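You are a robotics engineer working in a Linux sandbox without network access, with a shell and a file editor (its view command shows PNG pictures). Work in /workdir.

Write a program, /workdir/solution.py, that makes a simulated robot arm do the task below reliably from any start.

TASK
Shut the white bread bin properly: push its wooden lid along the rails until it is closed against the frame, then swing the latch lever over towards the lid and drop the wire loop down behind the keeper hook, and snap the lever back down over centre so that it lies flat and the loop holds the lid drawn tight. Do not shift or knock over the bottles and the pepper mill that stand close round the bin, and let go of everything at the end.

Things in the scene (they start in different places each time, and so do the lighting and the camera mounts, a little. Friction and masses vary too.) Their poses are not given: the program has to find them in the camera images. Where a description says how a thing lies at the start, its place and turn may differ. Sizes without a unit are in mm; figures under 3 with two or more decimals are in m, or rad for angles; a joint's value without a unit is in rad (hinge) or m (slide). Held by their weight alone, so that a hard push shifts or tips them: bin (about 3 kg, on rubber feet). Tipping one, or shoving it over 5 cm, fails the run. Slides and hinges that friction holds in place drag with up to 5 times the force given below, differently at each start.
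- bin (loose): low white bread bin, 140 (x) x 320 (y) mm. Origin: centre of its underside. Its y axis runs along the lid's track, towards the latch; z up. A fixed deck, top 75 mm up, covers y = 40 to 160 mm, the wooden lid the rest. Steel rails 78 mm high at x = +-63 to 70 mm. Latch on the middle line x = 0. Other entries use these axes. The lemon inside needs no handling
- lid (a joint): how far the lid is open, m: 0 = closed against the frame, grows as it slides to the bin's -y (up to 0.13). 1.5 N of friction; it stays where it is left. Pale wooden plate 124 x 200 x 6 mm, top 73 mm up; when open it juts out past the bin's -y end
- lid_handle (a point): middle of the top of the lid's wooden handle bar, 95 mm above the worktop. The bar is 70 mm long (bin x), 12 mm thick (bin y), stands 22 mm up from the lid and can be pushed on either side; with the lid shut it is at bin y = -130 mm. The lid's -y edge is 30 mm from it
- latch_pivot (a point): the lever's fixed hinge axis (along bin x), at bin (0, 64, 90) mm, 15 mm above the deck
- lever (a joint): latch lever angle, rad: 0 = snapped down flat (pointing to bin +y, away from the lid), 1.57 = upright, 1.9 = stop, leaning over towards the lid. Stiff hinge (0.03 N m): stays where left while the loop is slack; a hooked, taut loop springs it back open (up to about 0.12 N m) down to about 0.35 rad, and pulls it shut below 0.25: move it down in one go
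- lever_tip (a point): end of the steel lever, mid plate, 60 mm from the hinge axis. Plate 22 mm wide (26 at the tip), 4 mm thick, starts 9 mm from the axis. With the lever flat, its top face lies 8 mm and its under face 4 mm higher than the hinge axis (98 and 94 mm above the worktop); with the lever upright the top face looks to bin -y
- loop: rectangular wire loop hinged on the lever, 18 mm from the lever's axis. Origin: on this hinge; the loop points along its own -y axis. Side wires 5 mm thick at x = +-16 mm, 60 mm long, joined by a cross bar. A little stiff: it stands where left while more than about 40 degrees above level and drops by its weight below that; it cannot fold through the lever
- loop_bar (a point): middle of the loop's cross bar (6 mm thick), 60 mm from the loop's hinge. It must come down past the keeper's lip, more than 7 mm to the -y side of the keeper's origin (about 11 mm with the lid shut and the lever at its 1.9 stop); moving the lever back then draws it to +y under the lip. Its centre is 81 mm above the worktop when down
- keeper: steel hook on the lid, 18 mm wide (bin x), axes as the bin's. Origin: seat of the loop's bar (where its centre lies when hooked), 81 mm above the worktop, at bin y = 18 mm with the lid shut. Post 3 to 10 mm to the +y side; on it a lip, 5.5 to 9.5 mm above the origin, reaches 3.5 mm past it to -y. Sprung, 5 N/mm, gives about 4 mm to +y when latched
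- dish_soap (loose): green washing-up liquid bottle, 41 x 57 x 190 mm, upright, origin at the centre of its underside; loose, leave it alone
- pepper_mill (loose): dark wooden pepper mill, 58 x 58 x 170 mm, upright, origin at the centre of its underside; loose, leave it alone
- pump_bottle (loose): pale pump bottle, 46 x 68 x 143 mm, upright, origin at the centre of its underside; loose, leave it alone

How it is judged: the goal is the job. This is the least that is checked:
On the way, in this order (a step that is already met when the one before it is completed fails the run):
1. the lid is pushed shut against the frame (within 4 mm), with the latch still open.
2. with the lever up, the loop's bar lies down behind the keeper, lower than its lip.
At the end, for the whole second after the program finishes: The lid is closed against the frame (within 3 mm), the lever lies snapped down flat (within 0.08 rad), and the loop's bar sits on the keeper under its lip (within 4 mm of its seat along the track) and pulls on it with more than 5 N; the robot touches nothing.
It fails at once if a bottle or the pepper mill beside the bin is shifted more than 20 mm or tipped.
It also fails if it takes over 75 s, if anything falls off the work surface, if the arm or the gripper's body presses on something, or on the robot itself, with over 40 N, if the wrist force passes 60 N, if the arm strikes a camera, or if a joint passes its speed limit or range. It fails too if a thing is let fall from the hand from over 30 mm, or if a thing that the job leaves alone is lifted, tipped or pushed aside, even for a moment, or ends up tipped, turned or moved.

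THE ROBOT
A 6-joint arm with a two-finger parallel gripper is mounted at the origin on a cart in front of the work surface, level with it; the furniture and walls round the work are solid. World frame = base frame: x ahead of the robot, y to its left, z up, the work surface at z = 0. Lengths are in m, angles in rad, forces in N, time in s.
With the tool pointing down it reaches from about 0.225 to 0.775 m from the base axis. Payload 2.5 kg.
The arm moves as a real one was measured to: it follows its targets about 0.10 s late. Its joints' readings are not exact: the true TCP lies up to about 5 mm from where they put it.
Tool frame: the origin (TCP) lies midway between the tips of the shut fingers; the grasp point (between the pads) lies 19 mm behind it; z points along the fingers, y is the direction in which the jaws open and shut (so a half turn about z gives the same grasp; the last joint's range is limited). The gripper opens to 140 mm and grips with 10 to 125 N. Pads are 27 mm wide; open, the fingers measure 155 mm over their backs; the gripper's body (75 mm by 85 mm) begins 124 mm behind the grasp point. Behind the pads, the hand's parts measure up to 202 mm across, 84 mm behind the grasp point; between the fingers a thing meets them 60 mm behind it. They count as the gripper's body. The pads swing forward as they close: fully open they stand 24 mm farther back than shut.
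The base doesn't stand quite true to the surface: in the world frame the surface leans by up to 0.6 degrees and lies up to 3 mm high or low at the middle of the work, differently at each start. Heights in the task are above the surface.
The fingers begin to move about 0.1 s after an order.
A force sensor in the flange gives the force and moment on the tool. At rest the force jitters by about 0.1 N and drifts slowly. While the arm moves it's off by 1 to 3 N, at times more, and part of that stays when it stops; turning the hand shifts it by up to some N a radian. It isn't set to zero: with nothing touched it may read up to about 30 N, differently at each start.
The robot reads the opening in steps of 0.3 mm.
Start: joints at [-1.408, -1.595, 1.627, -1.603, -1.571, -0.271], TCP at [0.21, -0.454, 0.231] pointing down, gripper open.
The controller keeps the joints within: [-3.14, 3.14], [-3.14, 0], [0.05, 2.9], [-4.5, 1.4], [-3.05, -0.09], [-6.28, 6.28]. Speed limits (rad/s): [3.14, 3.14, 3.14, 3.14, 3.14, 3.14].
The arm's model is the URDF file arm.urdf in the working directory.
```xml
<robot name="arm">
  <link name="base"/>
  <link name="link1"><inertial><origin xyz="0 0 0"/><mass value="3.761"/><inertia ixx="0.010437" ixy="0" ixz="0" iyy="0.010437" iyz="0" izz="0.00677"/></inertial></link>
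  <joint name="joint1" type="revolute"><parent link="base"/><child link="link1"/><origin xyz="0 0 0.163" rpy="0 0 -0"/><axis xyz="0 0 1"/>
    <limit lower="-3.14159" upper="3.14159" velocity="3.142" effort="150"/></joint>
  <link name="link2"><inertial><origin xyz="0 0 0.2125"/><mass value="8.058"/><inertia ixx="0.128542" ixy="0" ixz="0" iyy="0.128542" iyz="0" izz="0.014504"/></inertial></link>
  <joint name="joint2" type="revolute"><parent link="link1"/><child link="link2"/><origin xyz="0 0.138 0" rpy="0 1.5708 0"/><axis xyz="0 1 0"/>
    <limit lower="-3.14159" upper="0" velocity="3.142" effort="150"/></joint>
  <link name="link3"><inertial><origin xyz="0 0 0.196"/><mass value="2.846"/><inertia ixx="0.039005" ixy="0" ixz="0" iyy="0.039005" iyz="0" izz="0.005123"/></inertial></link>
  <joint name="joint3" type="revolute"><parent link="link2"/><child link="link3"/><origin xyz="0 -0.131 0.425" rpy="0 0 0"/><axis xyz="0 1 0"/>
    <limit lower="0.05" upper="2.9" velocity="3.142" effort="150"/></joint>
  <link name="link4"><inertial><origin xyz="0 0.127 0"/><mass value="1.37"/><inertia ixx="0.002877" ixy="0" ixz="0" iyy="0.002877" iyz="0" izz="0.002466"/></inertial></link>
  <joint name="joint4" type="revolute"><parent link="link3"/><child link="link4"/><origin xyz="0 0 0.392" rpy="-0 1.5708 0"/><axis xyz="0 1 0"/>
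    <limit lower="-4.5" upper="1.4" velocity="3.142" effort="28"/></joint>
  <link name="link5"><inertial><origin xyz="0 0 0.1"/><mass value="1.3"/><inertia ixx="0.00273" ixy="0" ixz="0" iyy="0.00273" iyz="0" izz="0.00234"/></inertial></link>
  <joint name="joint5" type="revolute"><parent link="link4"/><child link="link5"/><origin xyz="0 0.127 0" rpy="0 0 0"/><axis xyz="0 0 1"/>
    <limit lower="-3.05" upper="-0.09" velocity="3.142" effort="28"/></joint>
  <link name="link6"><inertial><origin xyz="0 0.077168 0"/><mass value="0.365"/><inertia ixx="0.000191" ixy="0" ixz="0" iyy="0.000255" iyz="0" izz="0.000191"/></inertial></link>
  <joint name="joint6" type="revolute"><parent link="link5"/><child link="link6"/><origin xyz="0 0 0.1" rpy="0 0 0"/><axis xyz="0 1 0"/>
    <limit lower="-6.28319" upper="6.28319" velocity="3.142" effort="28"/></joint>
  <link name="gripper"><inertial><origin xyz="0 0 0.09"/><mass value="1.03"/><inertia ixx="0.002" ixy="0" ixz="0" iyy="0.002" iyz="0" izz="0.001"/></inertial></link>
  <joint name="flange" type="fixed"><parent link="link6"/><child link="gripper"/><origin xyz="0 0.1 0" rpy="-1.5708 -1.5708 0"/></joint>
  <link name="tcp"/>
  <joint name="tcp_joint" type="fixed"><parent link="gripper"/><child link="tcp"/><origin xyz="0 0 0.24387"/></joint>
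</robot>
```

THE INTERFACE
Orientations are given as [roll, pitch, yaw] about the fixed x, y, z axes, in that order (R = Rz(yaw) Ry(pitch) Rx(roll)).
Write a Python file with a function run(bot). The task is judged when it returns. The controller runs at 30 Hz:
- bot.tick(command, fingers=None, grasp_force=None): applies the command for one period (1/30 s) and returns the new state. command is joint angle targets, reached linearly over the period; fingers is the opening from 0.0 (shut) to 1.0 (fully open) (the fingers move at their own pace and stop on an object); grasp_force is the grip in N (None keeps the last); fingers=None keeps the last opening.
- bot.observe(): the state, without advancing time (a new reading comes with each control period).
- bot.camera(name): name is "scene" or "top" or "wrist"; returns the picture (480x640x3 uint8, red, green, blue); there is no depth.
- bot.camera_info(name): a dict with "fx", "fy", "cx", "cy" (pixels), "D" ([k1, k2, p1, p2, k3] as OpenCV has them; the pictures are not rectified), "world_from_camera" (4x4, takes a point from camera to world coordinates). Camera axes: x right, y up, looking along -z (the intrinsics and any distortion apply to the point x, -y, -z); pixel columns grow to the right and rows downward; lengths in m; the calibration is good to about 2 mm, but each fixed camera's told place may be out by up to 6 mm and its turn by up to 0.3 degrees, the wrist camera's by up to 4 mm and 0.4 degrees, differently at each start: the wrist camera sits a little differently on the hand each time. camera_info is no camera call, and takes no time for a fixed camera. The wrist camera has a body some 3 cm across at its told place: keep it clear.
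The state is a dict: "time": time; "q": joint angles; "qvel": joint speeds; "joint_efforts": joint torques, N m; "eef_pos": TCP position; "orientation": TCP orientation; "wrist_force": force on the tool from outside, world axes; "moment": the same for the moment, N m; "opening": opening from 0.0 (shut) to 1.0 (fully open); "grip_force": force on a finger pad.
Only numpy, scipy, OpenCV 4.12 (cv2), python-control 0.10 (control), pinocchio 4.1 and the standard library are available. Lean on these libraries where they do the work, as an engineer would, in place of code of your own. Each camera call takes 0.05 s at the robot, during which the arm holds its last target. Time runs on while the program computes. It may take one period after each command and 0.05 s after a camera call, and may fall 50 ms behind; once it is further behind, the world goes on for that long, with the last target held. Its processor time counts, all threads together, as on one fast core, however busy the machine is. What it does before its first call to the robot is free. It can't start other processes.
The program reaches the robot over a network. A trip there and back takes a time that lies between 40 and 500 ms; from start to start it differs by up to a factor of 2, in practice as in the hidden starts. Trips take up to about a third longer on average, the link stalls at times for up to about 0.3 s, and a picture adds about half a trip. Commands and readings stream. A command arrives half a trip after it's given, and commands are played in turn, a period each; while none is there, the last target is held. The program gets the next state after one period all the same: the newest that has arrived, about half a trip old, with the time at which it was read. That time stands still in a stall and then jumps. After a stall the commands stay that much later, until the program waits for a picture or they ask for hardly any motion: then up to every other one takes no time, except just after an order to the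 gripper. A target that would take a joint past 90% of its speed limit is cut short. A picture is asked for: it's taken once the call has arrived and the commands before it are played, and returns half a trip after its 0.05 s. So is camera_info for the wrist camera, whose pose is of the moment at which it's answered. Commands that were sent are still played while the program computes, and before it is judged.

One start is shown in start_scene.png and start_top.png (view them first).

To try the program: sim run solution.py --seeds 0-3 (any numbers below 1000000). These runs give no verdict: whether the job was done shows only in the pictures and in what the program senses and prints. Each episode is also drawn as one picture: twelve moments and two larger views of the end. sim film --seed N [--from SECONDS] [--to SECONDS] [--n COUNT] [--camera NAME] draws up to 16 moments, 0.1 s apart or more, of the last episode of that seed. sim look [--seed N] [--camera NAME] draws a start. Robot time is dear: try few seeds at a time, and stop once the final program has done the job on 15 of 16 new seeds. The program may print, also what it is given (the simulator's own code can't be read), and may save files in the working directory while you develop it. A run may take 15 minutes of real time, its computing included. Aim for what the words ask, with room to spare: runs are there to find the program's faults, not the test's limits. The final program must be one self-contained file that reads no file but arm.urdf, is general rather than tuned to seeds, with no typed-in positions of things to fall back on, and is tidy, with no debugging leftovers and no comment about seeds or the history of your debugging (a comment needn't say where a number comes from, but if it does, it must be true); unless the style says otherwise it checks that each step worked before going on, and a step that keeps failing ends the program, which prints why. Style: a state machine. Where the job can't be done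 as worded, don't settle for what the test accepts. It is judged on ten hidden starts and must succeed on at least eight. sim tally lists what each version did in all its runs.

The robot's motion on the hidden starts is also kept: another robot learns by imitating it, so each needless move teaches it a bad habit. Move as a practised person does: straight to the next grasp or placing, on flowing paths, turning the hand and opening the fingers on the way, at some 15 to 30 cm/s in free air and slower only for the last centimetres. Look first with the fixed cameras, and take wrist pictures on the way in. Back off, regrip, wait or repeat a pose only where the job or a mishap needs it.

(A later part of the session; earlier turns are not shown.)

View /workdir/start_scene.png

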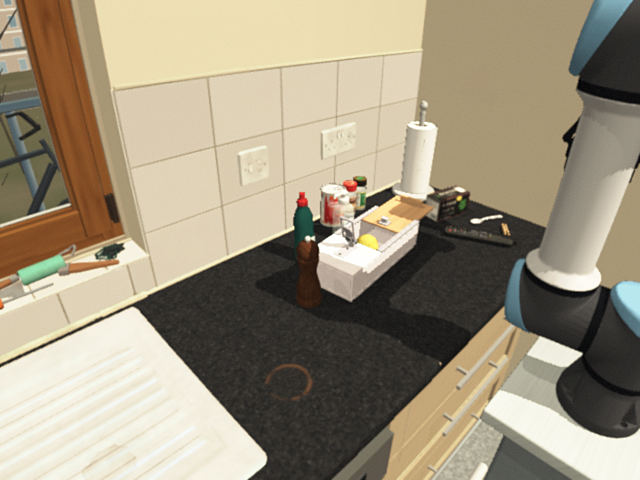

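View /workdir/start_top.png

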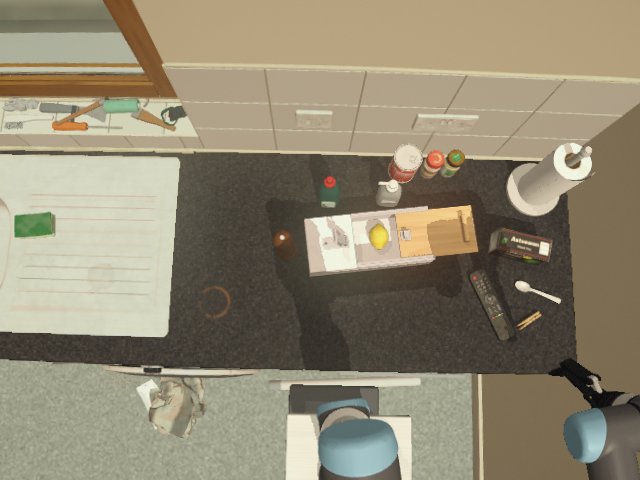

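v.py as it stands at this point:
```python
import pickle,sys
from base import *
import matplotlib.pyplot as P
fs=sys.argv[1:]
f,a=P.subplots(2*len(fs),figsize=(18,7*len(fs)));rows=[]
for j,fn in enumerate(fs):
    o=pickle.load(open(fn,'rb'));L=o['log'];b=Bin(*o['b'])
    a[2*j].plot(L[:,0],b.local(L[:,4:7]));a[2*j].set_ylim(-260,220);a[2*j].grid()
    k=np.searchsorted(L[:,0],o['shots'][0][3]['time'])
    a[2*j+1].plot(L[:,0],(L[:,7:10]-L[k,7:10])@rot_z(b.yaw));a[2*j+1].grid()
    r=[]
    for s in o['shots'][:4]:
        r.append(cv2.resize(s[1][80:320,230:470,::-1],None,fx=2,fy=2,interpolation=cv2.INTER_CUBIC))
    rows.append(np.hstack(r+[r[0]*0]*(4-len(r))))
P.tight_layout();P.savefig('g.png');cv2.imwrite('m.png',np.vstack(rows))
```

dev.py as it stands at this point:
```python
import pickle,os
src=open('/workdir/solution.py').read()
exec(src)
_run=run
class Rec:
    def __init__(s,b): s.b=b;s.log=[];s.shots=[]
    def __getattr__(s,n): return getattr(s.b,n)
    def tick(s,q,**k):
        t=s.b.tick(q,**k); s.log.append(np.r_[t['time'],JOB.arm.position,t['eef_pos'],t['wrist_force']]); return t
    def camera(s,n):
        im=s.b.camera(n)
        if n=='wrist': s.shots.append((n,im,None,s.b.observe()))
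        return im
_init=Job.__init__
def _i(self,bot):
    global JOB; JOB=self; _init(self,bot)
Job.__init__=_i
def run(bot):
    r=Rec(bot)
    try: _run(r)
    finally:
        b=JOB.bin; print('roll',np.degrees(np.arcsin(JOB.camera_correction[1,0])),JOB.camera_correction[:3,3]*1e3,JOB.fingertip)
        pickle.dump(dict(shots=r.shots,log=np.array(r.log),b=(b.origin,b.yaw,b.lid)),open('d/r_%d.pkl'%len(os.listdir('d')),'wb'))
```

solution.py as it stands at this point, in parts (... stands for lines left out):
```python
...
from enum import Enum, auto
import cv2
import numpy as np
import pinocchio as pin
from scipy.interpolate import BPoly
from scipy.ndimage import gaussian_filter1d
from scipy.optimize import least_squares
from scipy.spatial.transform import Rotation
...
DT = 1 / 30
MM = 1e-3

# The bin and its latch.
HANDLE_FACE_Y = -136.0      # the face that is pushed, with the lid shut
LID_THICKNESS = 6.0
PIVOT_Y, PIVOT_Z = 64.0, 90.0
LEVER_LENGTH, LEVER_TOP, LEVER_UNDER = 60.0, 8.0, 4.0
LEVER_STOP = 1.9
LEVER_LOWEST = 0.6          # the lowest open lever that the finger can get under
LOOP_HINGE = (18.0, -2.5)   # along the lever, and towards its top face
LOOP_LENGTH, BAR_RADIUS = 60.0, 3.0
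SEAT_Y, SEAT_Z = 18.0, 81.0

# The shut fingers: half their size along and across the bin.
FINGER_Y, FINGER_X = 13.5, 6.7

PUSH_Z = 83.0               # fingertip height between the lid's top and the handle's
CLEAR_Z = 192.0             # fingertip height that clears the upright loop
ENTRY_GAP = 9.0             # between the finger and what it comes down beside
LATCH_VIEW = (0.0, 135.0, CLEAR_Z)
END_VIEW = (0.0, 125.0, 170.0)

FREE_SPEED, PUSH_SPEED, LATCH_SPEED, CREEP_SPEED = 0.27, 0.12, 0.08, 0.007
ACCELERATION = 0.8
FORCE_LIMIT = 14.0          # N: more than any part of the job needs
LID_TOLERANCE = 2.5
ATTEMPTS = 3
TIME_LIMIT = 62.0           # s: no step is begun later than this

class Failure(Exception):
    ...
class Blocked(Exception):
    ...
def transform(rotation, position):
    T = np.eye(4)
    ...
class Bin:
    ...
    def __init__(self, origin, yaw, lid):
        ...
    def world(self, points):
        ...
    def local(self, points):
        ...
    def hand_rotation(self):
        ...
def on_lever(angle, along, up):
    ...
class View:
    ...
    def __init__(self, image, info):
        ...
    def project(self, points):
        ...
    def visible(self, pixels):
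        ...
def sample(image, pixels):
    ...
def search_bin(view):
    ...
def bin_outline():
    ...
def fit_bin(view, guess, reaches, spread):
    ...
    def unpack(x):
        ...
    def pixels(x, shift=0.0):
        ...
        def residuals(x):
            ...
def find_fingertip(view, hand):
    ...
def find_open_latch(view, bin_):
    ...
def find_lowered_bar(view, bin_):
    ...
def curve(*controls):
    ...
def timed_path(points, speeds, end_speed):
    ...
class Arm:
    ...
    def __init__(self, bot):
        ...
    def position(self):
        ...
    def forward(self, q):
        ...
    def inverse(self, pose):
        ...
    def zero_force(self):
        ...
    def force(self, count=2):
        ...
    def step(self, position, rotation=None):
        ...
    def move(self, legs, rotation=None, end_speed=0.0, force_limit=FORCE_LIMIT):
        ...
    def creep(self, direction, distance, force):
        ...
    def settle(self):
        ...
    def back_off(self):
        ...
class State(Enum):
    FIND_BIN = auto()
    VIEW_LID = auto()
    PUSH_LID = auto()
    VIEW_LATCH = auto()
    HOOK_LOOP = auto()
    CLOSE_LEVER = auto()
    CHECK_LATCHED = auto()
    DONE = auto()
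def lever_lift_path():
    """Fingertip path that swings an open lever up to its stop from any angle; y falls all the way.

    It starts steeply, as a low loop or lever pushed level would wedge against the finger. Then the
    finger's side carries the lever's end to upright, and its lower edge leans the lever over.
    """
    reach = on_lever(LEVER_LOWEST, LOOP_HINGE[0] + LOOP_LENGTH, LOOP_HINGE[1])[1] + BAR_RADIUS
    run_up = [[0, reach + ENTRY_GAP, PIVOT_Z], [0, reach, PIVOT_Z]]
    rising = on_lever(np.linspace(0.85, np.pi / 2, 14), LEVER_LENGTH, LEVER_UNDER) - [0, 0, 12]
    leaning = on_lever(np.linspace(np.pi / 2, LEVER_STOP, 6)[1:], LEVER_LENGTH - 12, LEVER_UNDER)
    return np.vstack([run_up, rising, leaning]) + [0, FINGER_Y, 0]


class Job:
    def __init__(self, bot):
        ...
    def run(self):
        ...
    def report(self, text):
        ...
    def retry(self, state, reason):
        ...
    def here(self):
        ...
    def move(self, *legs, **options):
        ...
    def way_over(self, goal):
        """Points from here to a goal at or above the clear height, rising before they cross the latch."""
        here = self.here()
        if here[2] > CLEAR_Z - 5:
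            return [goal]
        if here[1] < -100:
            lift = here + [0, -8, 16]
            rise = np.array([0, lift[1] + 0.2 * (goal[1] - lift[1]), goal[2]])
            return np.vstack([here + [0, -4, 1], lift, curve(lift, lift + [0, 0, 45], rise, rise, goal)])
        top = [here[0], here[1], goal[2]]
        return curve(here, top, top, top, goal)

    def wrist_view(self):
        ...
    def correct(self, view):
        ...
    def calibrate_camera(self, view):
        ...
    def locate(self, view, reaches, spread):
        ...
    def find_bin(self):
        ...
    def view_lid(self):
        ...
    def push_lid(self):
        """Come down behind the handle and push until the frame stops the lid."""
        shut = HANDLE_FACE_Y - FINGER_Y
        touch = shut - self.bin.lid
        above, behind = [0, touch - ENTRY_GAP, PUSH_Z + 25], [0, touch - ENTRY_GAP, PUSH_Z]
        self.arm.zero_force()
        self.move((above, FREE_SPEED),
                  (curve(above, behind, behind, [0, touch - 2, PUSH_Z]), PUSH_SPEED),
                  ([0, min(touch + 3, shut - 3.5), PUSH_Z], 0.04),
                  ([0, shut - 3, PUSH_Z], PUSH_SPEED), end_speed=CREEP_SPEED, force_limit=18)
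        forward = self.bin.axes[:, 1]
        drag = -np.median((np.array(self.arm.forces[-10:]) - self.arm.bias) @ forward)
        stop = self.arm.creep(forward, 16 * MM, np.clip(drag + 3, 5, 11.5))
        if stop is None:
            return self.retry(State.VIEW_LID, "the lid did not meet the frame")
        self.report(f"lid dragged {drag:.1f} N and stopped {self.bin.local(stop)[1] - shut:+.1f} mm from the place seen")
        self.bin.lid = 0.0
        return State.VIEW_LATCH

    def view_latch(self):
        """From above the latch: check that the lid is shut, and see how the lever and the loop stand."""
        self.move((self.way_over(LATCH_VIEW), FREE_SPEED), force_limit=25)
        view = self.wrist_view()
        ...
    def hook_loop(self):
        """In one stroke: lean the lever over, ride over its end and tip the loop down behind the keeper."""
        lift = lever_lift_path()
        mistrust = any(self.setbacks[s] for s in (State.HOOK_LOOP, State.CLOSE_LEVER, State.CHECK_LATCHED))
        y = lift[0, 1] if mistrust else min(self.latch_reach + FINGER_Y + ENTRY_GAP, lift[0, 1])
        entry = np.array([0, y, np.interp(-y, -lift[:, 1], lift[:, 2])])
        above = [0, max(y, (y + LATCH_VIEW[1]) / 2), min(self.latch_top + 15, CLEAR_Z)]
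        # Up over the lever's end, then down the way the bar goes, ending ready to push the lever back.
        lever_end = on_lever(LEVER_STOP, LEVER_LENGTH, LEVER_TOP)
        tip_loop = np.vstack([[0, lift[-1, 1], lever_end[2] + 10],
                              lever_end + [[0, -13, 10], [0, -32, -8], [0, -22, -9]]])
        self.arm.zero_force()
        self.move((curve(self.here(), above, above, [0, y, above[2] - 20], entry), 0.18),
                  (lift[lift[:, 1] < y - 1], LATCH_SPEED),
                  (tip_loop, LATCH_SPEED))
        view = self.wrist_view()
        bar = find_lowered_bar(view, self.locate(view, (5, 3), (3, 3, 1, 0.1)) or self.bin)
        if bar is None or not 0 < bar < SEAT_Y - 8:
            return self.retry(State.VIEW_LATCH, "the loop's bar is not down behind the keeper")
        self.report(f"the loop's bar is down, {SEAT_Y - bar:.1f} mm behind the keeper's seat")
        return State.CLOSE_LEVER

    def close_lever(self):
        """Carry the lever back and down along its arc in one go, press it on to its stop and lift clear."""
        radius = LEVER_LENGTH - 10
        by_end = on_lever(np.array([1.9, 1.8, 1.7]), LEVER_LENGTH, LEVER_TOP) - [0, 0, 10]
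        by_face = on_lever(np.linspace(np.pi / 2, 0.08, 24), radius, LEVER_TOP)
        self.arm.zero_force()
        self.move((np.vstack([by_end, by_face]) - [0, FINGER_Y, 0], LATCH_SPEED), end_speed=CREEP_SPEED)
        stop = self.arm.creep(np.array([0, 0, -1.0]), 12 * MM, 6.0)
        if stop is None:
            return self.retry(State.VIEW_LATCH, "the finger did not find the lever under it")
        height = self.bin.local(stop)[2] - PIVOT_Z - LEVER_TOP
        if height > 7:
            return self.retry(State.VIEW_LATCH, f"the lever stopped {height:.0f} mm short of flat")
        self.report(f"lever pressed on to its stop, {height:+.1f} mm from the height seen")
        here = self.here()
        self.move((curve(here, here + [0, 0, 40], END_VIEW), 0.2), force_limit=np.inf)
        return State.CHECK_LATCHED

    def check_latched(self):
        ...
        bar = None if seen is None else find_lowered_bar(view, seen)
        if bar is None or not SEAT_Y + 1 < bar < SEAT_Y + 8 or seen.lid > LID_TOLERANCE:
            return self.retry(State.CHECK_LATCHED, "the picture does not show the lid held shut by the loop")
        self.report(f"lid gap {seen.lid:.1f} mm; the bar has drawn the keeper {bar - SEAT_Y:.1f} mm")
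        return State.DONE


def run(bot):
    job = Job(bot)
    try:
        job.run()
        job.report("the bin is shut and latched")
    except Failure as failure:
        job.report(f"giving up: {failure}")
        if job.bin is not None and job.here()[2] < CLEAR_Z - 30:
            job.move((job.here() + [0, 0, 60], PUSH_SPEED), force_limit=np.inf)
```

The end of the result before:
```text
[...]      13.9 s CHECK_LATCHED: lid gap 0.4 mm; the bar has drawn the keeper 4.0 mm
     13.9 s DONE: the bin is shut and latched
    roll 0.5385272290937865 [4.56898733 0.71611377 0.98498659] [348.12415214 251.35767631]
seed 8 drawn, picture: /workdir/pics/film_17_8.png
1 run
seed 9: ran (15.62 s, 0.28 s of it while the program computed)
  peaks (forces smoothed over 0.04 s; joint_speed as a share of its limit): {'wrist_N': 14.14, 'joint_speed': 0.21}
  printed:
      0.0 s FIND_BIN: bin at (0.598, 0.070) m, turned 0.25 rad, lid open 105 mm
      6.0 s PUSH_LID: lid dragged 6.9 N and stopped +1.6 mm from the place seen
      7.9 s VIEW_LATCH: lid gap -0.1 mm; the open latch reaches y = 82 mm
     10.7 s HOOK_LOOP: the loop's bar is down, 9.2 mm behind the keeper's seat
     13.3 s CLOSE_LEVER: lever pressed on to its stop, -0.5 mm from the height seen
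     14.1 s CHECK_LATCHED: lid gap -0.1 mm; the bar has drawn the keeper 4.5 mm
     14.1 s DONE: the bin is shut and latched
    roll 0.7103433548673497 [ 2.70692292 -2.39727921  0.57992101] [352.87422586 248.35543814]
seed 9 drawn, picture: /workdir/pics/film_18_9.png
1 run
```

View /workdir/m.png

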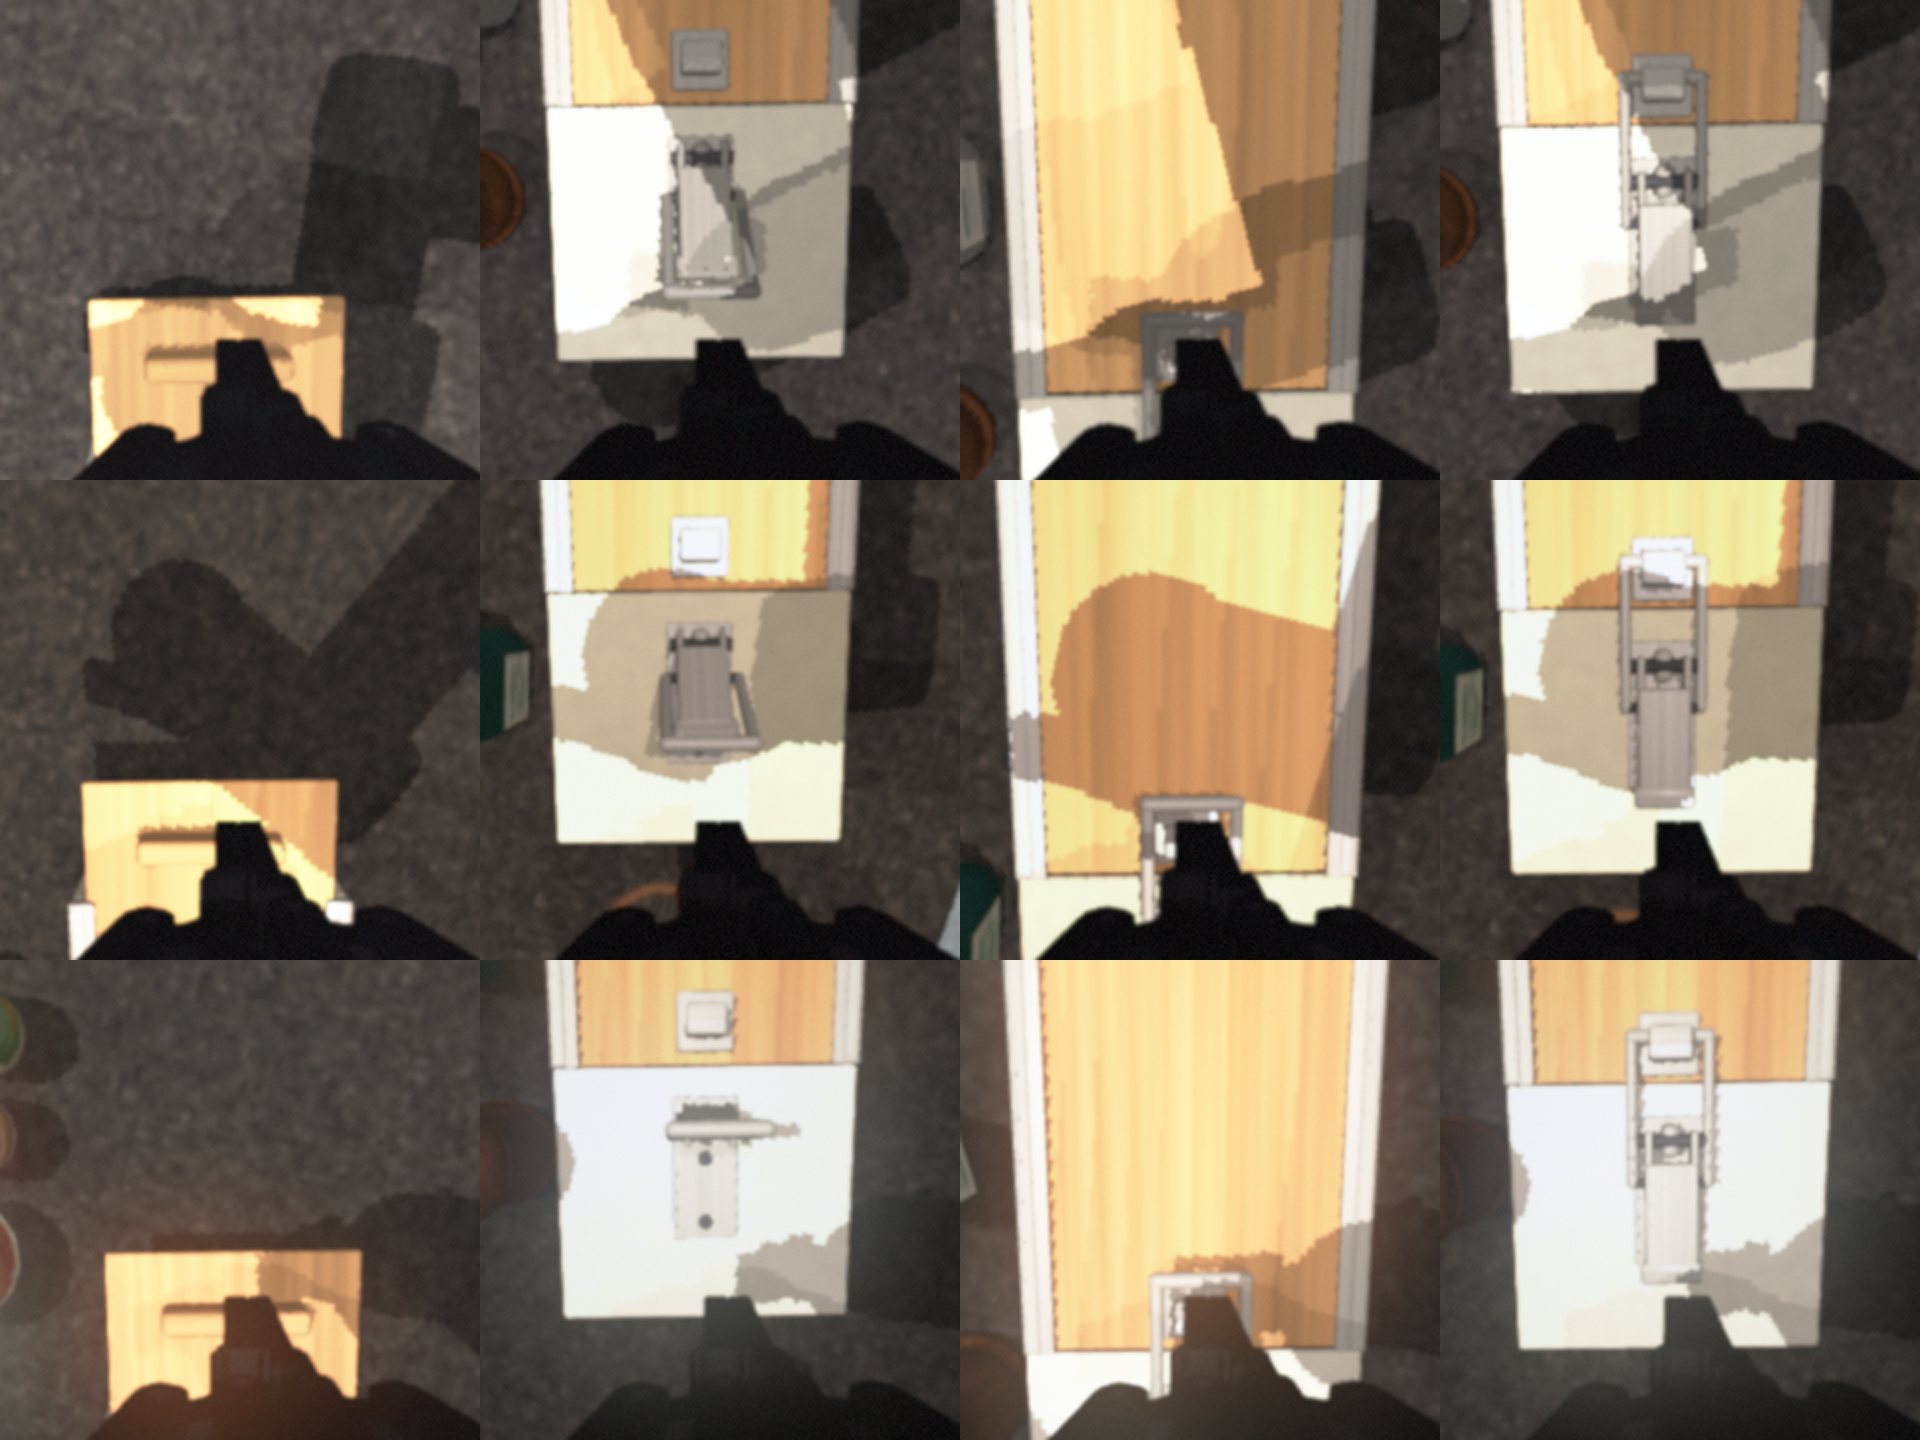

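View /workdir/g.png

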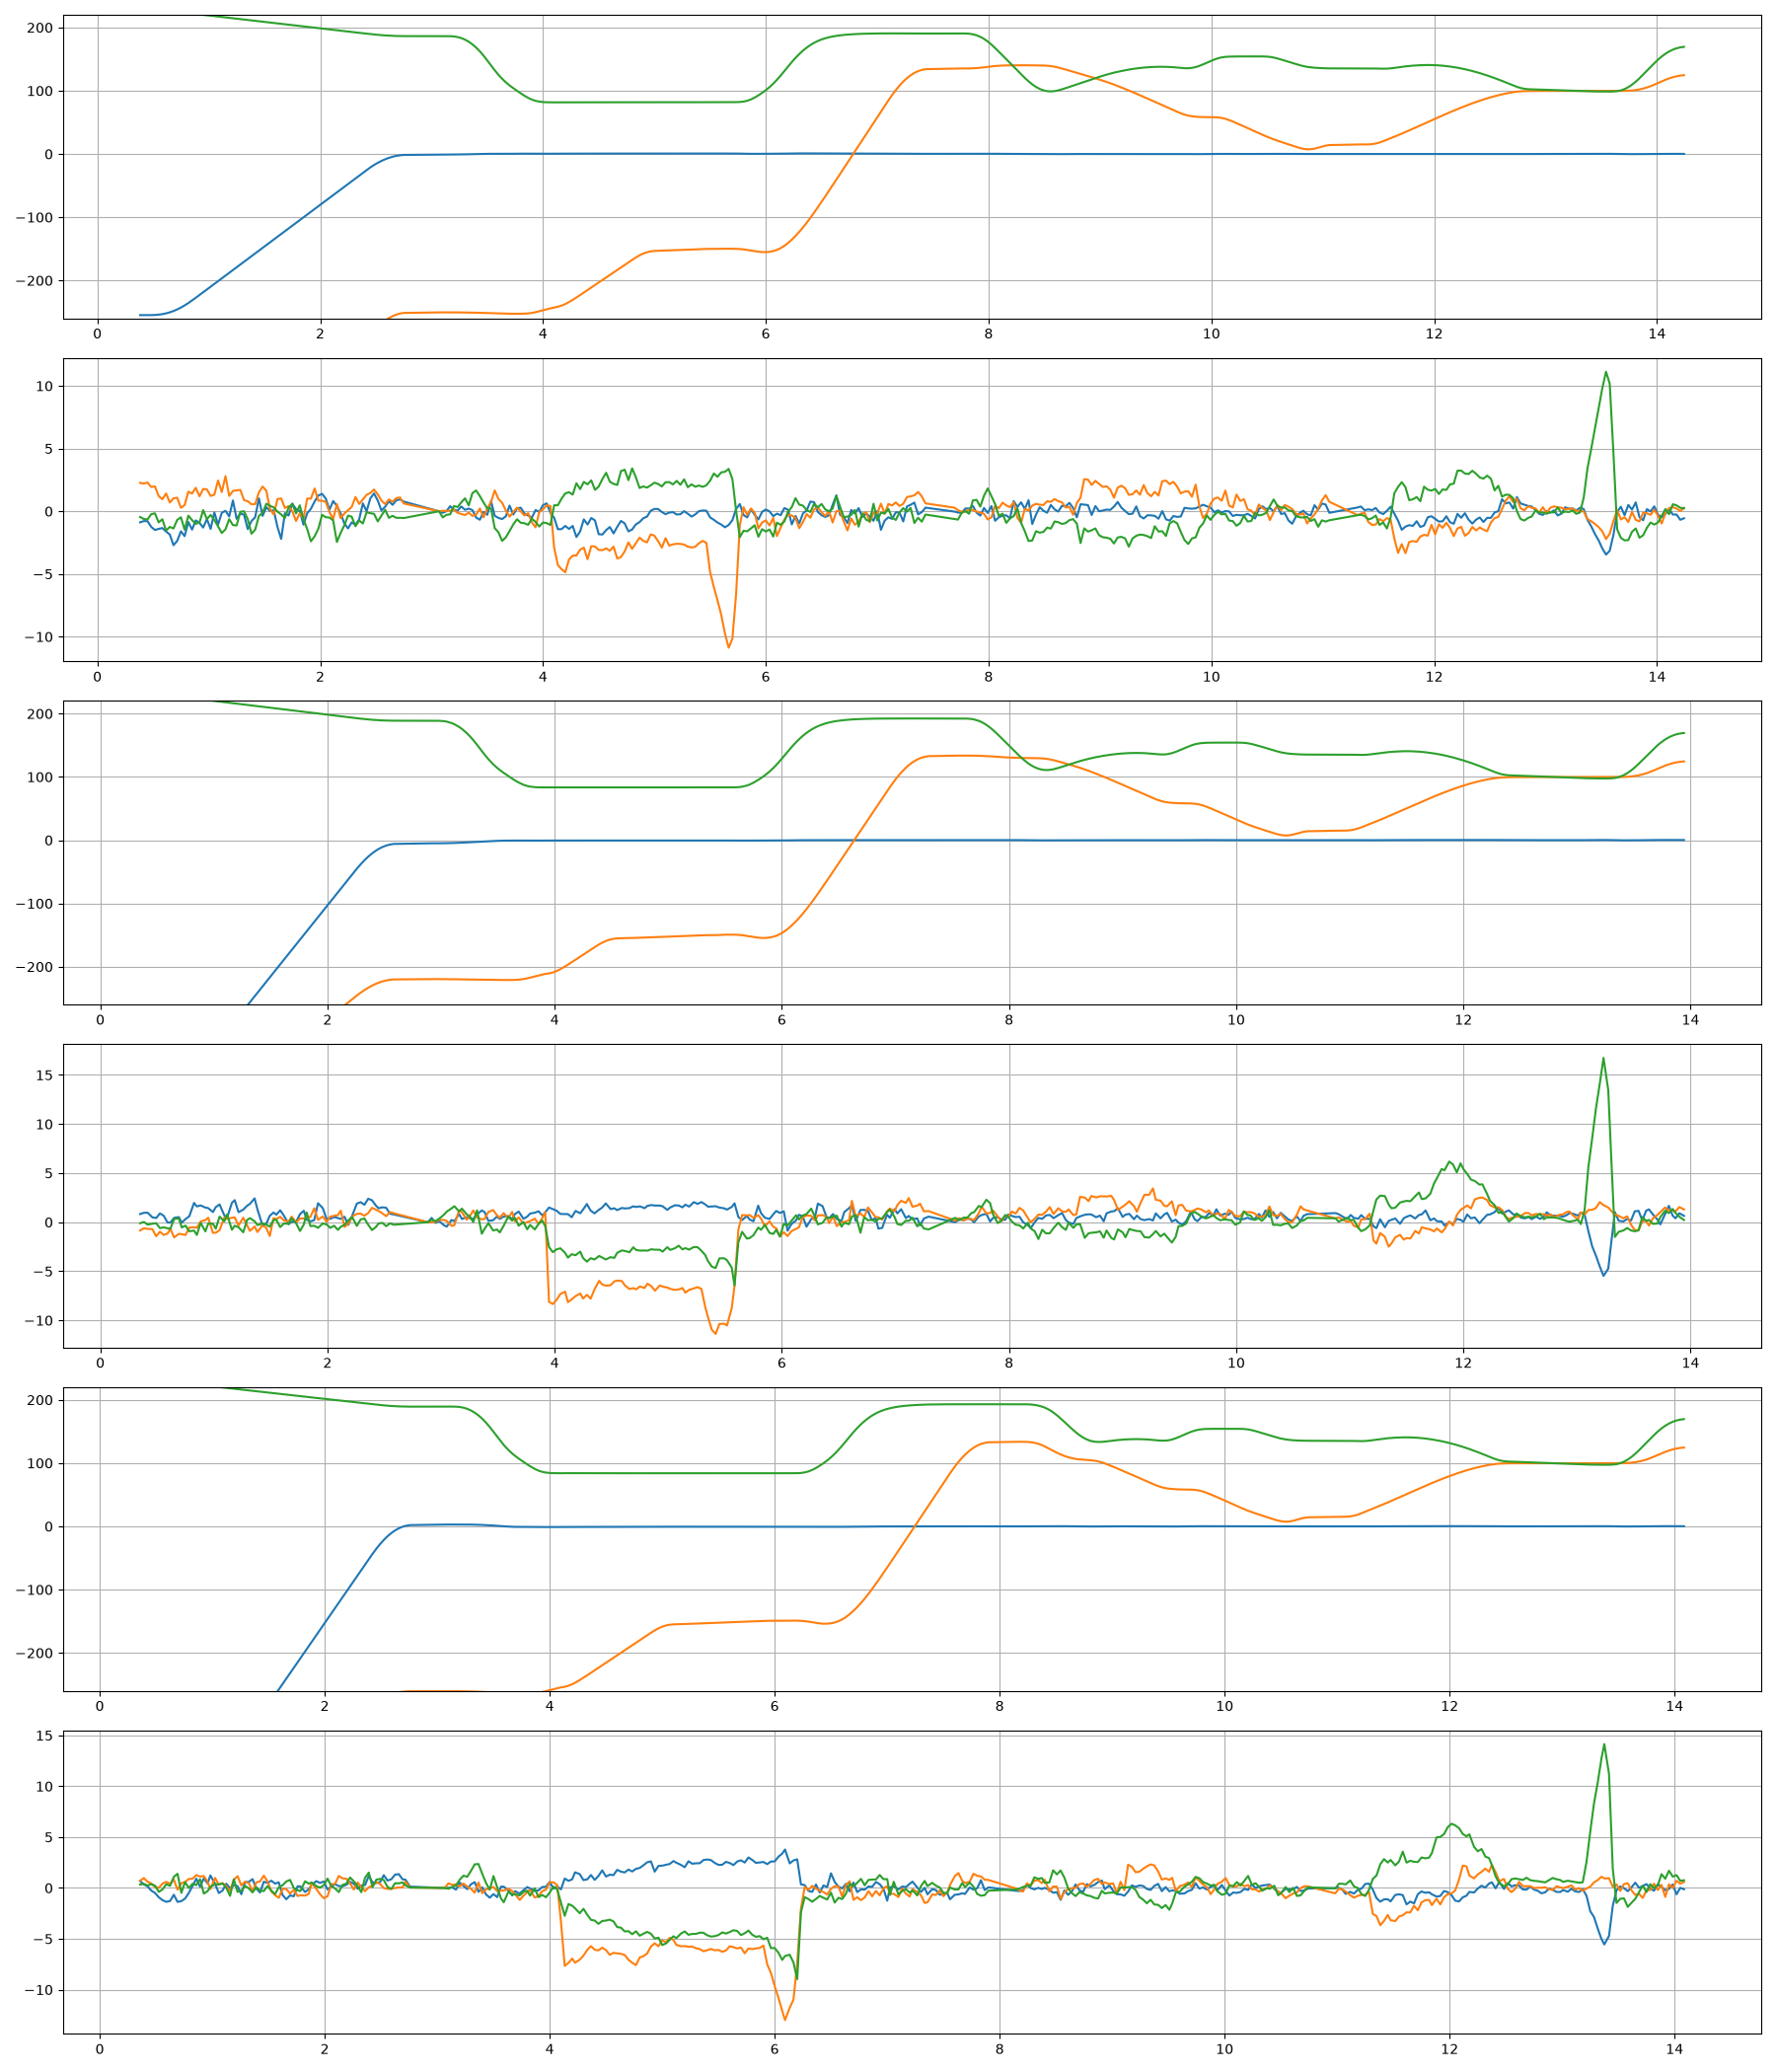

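```bash
cd /workdir; python3 - <<'E'
s=open('solution.py').read()
def rep(a,b):
    global s
    assert s.count(a)==1,a
    s=s.replace(a,b)
rep("LEVER_LOWEST = 0.6 ","LEVER_LOWEST = 0.7 ")
a=s.index('        """Come down behind the handle');b=s.index("        self.bin.lid = 0.0\n")
s=s[:a]+'''        """Come down behind the handle and push until the frame stops the lid.

        The push slopes down a little, so that the finger's friction holds the bin on to the worktop. As a
        bin that slips gives no rise in force, the push also ends a little past the place seen.
        """
        shut = HANDLE_FACE_Y - FINGER_Y
        touch = shut - self.bin.lid
        z = PUSH_Z + 2.5
        above, behind = [0, touch - ENTRY_GAP, z + 25], [0, touch - ENTRY_GAP, z]
        self.arm.zero_force()
        self.move((above, FREE_SPEED),
                  (curve(above, behind, behind, [0, touch - 3, z]), PUSH_SPEED),
                  ([0, min(touch + 3, shut - 3), z - 0.3], GENTLE_SPEED),
                  ([0, shut - 2.5, PUSH_Z], PUSH_SPEED), end_speed=CREEP_SPEED, force_limit=18)
        forward = self.bin.axes @ [0, np.cos(0.05), -np.sin(0.05)]
        drag = -np.median((np.array(self.arm.forces[-10:]) - self.arm.bias) @ forward)
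        stop = self.arm.creep(forward, 8 * MM, max(drag + 2, 4.5))
        if stop is None:
            self.report(f"lid dragged {drag:.1f} N; its stop was not felt")
        else:
            self.report(f"lid dragged {drag:.1f} N and stopped {self.bin.local(stop)[1] - shut:+.1f} mm from the place seen")
'''+s[b:]
rep("FREE_SPEED, PUSH_SPEED, LATCH_SPEED, CREEP_SPEED = 0.27, 0.12, 0.08, 0.007","FREE_SPEED, NEAR_SPEED, PUSH_SPEED = 0.27, 0.18, 0.12\nLATCH_SPEED, GENTLE_SPEED, CREEP_SPEED = 0.08, 0.04, 0.007")
rep("entry), 0.18)","entry), NEAR_SPEED)")
rep("END_VIEW), 0.2)","END_VIEW), NEAR_SPEED)")
rep("here + [0, -4, 1]","here + [0, -6, 0]")
rep("here + [0, -8, 16]","here + [0, -9, 16]")
rep("np.linspace(np.pi / 2, LEVER_STOP, 6)[1:]","np.linspace(np.pi / 2, LEVER_STOP + 0.03, 6)[1:]")
rep('''leans the lever over.
''','''leans the lever over. It ends
    slightly past the stop, as the arm cuts the corner there.
''')
rep('''        self.arm.zero_force()
        self.move((curve(self.here(), above''','''        lift = lift[lift[:, 1] < y - 1]
        self.arm.zero_force()
        self.move((curve(self.here(), above''')
rep('''                  (lift[lift[:, 1] < y - 1], LATCH_SPEED),
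                  (tip_loop, LATCH_SPEED))''','''                  (lift[:-1], LATCH_SPEED), (lift[-1:], GENTLE_SPEED), (tip_loop, LATCH_SPEED))''')
rep('''        y = lift[0, 1] if mistrust else min(self.latch_reach + FINGER_Y + ENTRY_GAP, lift[0, 1])
''','''        y = lift[0, 1] if mistrust else min(self.latch_reach + FINGER_Y + ENTRY_GAP, lift[0, 1])
''')
open('solution.py','w').write(s)
d=open('dev.py').read()
open('dev_side.py','w').write(d.replace("    try: _run(r)\n","""    try:
        _run(r)
        j=JOB;b=j.bin;D=np.diag([1,-1,-1.])
        j.move(([-70,70,200],.15),rotation=b.axes@D,force_limit=99)
        j.move(([-45,65,100],.06),rotation=b.axes@Rotation.from_euler('y',-52,degrees=True).as_matrix()@D,force_limit=99)
        j.arm.hold=None
        for _ in range(8): j.arm.step(j.arm.position)
        v=j.wrist_view(); pickle.dump((v.image,v.info,v.pose,v.fingertip,(b.origin,b.yaw,0)),open('side.pkl','wb'))
"""))
open('dev_fault.py','w').write(d.replace("def run(bot):\n    r=","""_pl=Job.push_lid;_hl=Job.hook_loop;n={'p':0,'h':0}
def pl(self):
    global HANDLE_FACE_Y
    n['p']+=1
    if n['p']==1:
        HANDLE_FACE_Y-=14
        self.bin.lid-=14
        try: return _pl(self)
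        finally: HANDLE_FACE_Y+=14
    return _pl(self)
def hl(self):
    global LEVER_STOP
    n['h']+=1
    if n['h']==1: self.latch_reach-=28
    if n['h']==2:
        LEVER_STOP=1.58
        try: return _hl(self)
        finally: LEVER_STOP=1.9
    return _hl(self)
Job.push_lid=pl;Job.hook_loop=hl
def run(bot):
    r="""))
E
mkdir -p old; mv d/r_* old/; touch d/x1 d/x2 d/x3; sim run dev_side.py --seeds 9; sim run dev_fault.py --seeds 8;  python3 v.py d/r_*.pkl
python3 - <<'E'
import pickle
from solution import *
im,info,pose,tip,b=pickle.load(open('side.pkl','rb'));v=View(im,info);v.pose=pose;v.fingertip=tip
b,q=fit_bin(v,Bin(*b),(5,3),(3,3,1,1,5));print(q,b.lid)
K=6;I=cv2.resize(im[...,::-1],None,fx=K,fy=K,interpolation=cv2.INTER_CUBIC)
for th,c in((0,(0,0,255)),(.08,(0,200,0))):
  for r in np.linspace(9,60,12):
    for x in(-11,11):
      p=v.project(b.world(on_lever(th,r,8)+[x,0,0]));cv2.circle(I,tuple(int(a) for a in (p+.5)*K),2,c,-1)
for y in np.arange(-18,19,3):
    p=v.project(b.world([y,22.3,81]));cv2.circle(I,tuple(int(a) for a in (p+.5)*K),2,(255,0,0),-1)
c=v.project(b.world([0,65,90])).astype(int)
cv2.imwrite('s.png',I[(c[1]-50)*K:(c[1]+50)*K,(c[0]-110)*K:(c[0]+110)*K])
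E
```

View /workdir/s.png

View /workdir/g.png

```text
seed 9: ran (18.92 s, 0.38 s of it while the program computed)
  peaks (forces smoothed over 0.04 s; joint_speed as a share of its limit): {'wrist_N': 13.2, 'joint_speed': 0.89}
  printed:
      0.0 s FIND_BIN: bin at (0.598, 0.070) m, turned 0.25 rad, lid open 105 mm
      6.0 s PUSH_LID: lid dragged 7.2 N and stopped +1.6 mm from the place seen
      7.9 s VIEW_LATCH: lid gap 0.0 mm; the open latch reaches y = 82 mm
     10.8 s HOOK_LOOP: the loop's bar is down, 9.5 mm behind the keeper's seat
     13.4 s CLOSE_LEVER: lever pressed on to its stop, -0.6 mm from the height seen
     14.2 s CHECK_LATCHED: lid gap -0.1 mm; the bar has drawn the keeper 4.2 mm
     14.2 s DONE: the bin is shut and latched
    roll 0.7103433548673497 [ 2.70692292 -2.39727921  0.57992101] [352.87422586 248.35543814]
seed 9 drawn, picture: /workdir/pics/film_19_9.png
1 run
seed 8: ran (19.22 s, 0.27 s of it while the program computed)
  peaks (forces smoothed over 0.04 s; joint_speed as a share of its limit): {'wrist_N': 11.02, 'joint_speed': 0.23}
  printed:
      0.0 s FIND_BIN: bin at (0.477, 0.112) m, turned 0.26 rad, lid open 61 mm
      5.6 s PUSH_LID: lid dragged 8.8 N; its stop was not felt
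      7.5 s VIEW_LATCH: the lid is still 10.0 mm open; going back to VIEW_LID
     10.7 s PUSH_LID: lid dragged -0.3 N and stopped -8.1 mm from the place seen
     12.6 s VIEW_LATCH: the lid is still 5.2 mm open; going back to VIEW_LID
     15.8 s PUSH_LID: lid dragged -0.9 N and stopped -4.2 mm from the place seen
     17.7 s VIEW_LATCH: giving up: failed 3 times; last, the lid is still 4.4 mm open
    roll 0.5385272290937865 [4.56898733 0.71611377 0.98498659] [348.12415214 251.35767631]
seed 8 drawn, picture: /workdir/pics/film_20_8.png
1 run
0.9951690821256038 -0.34759708211903767
```

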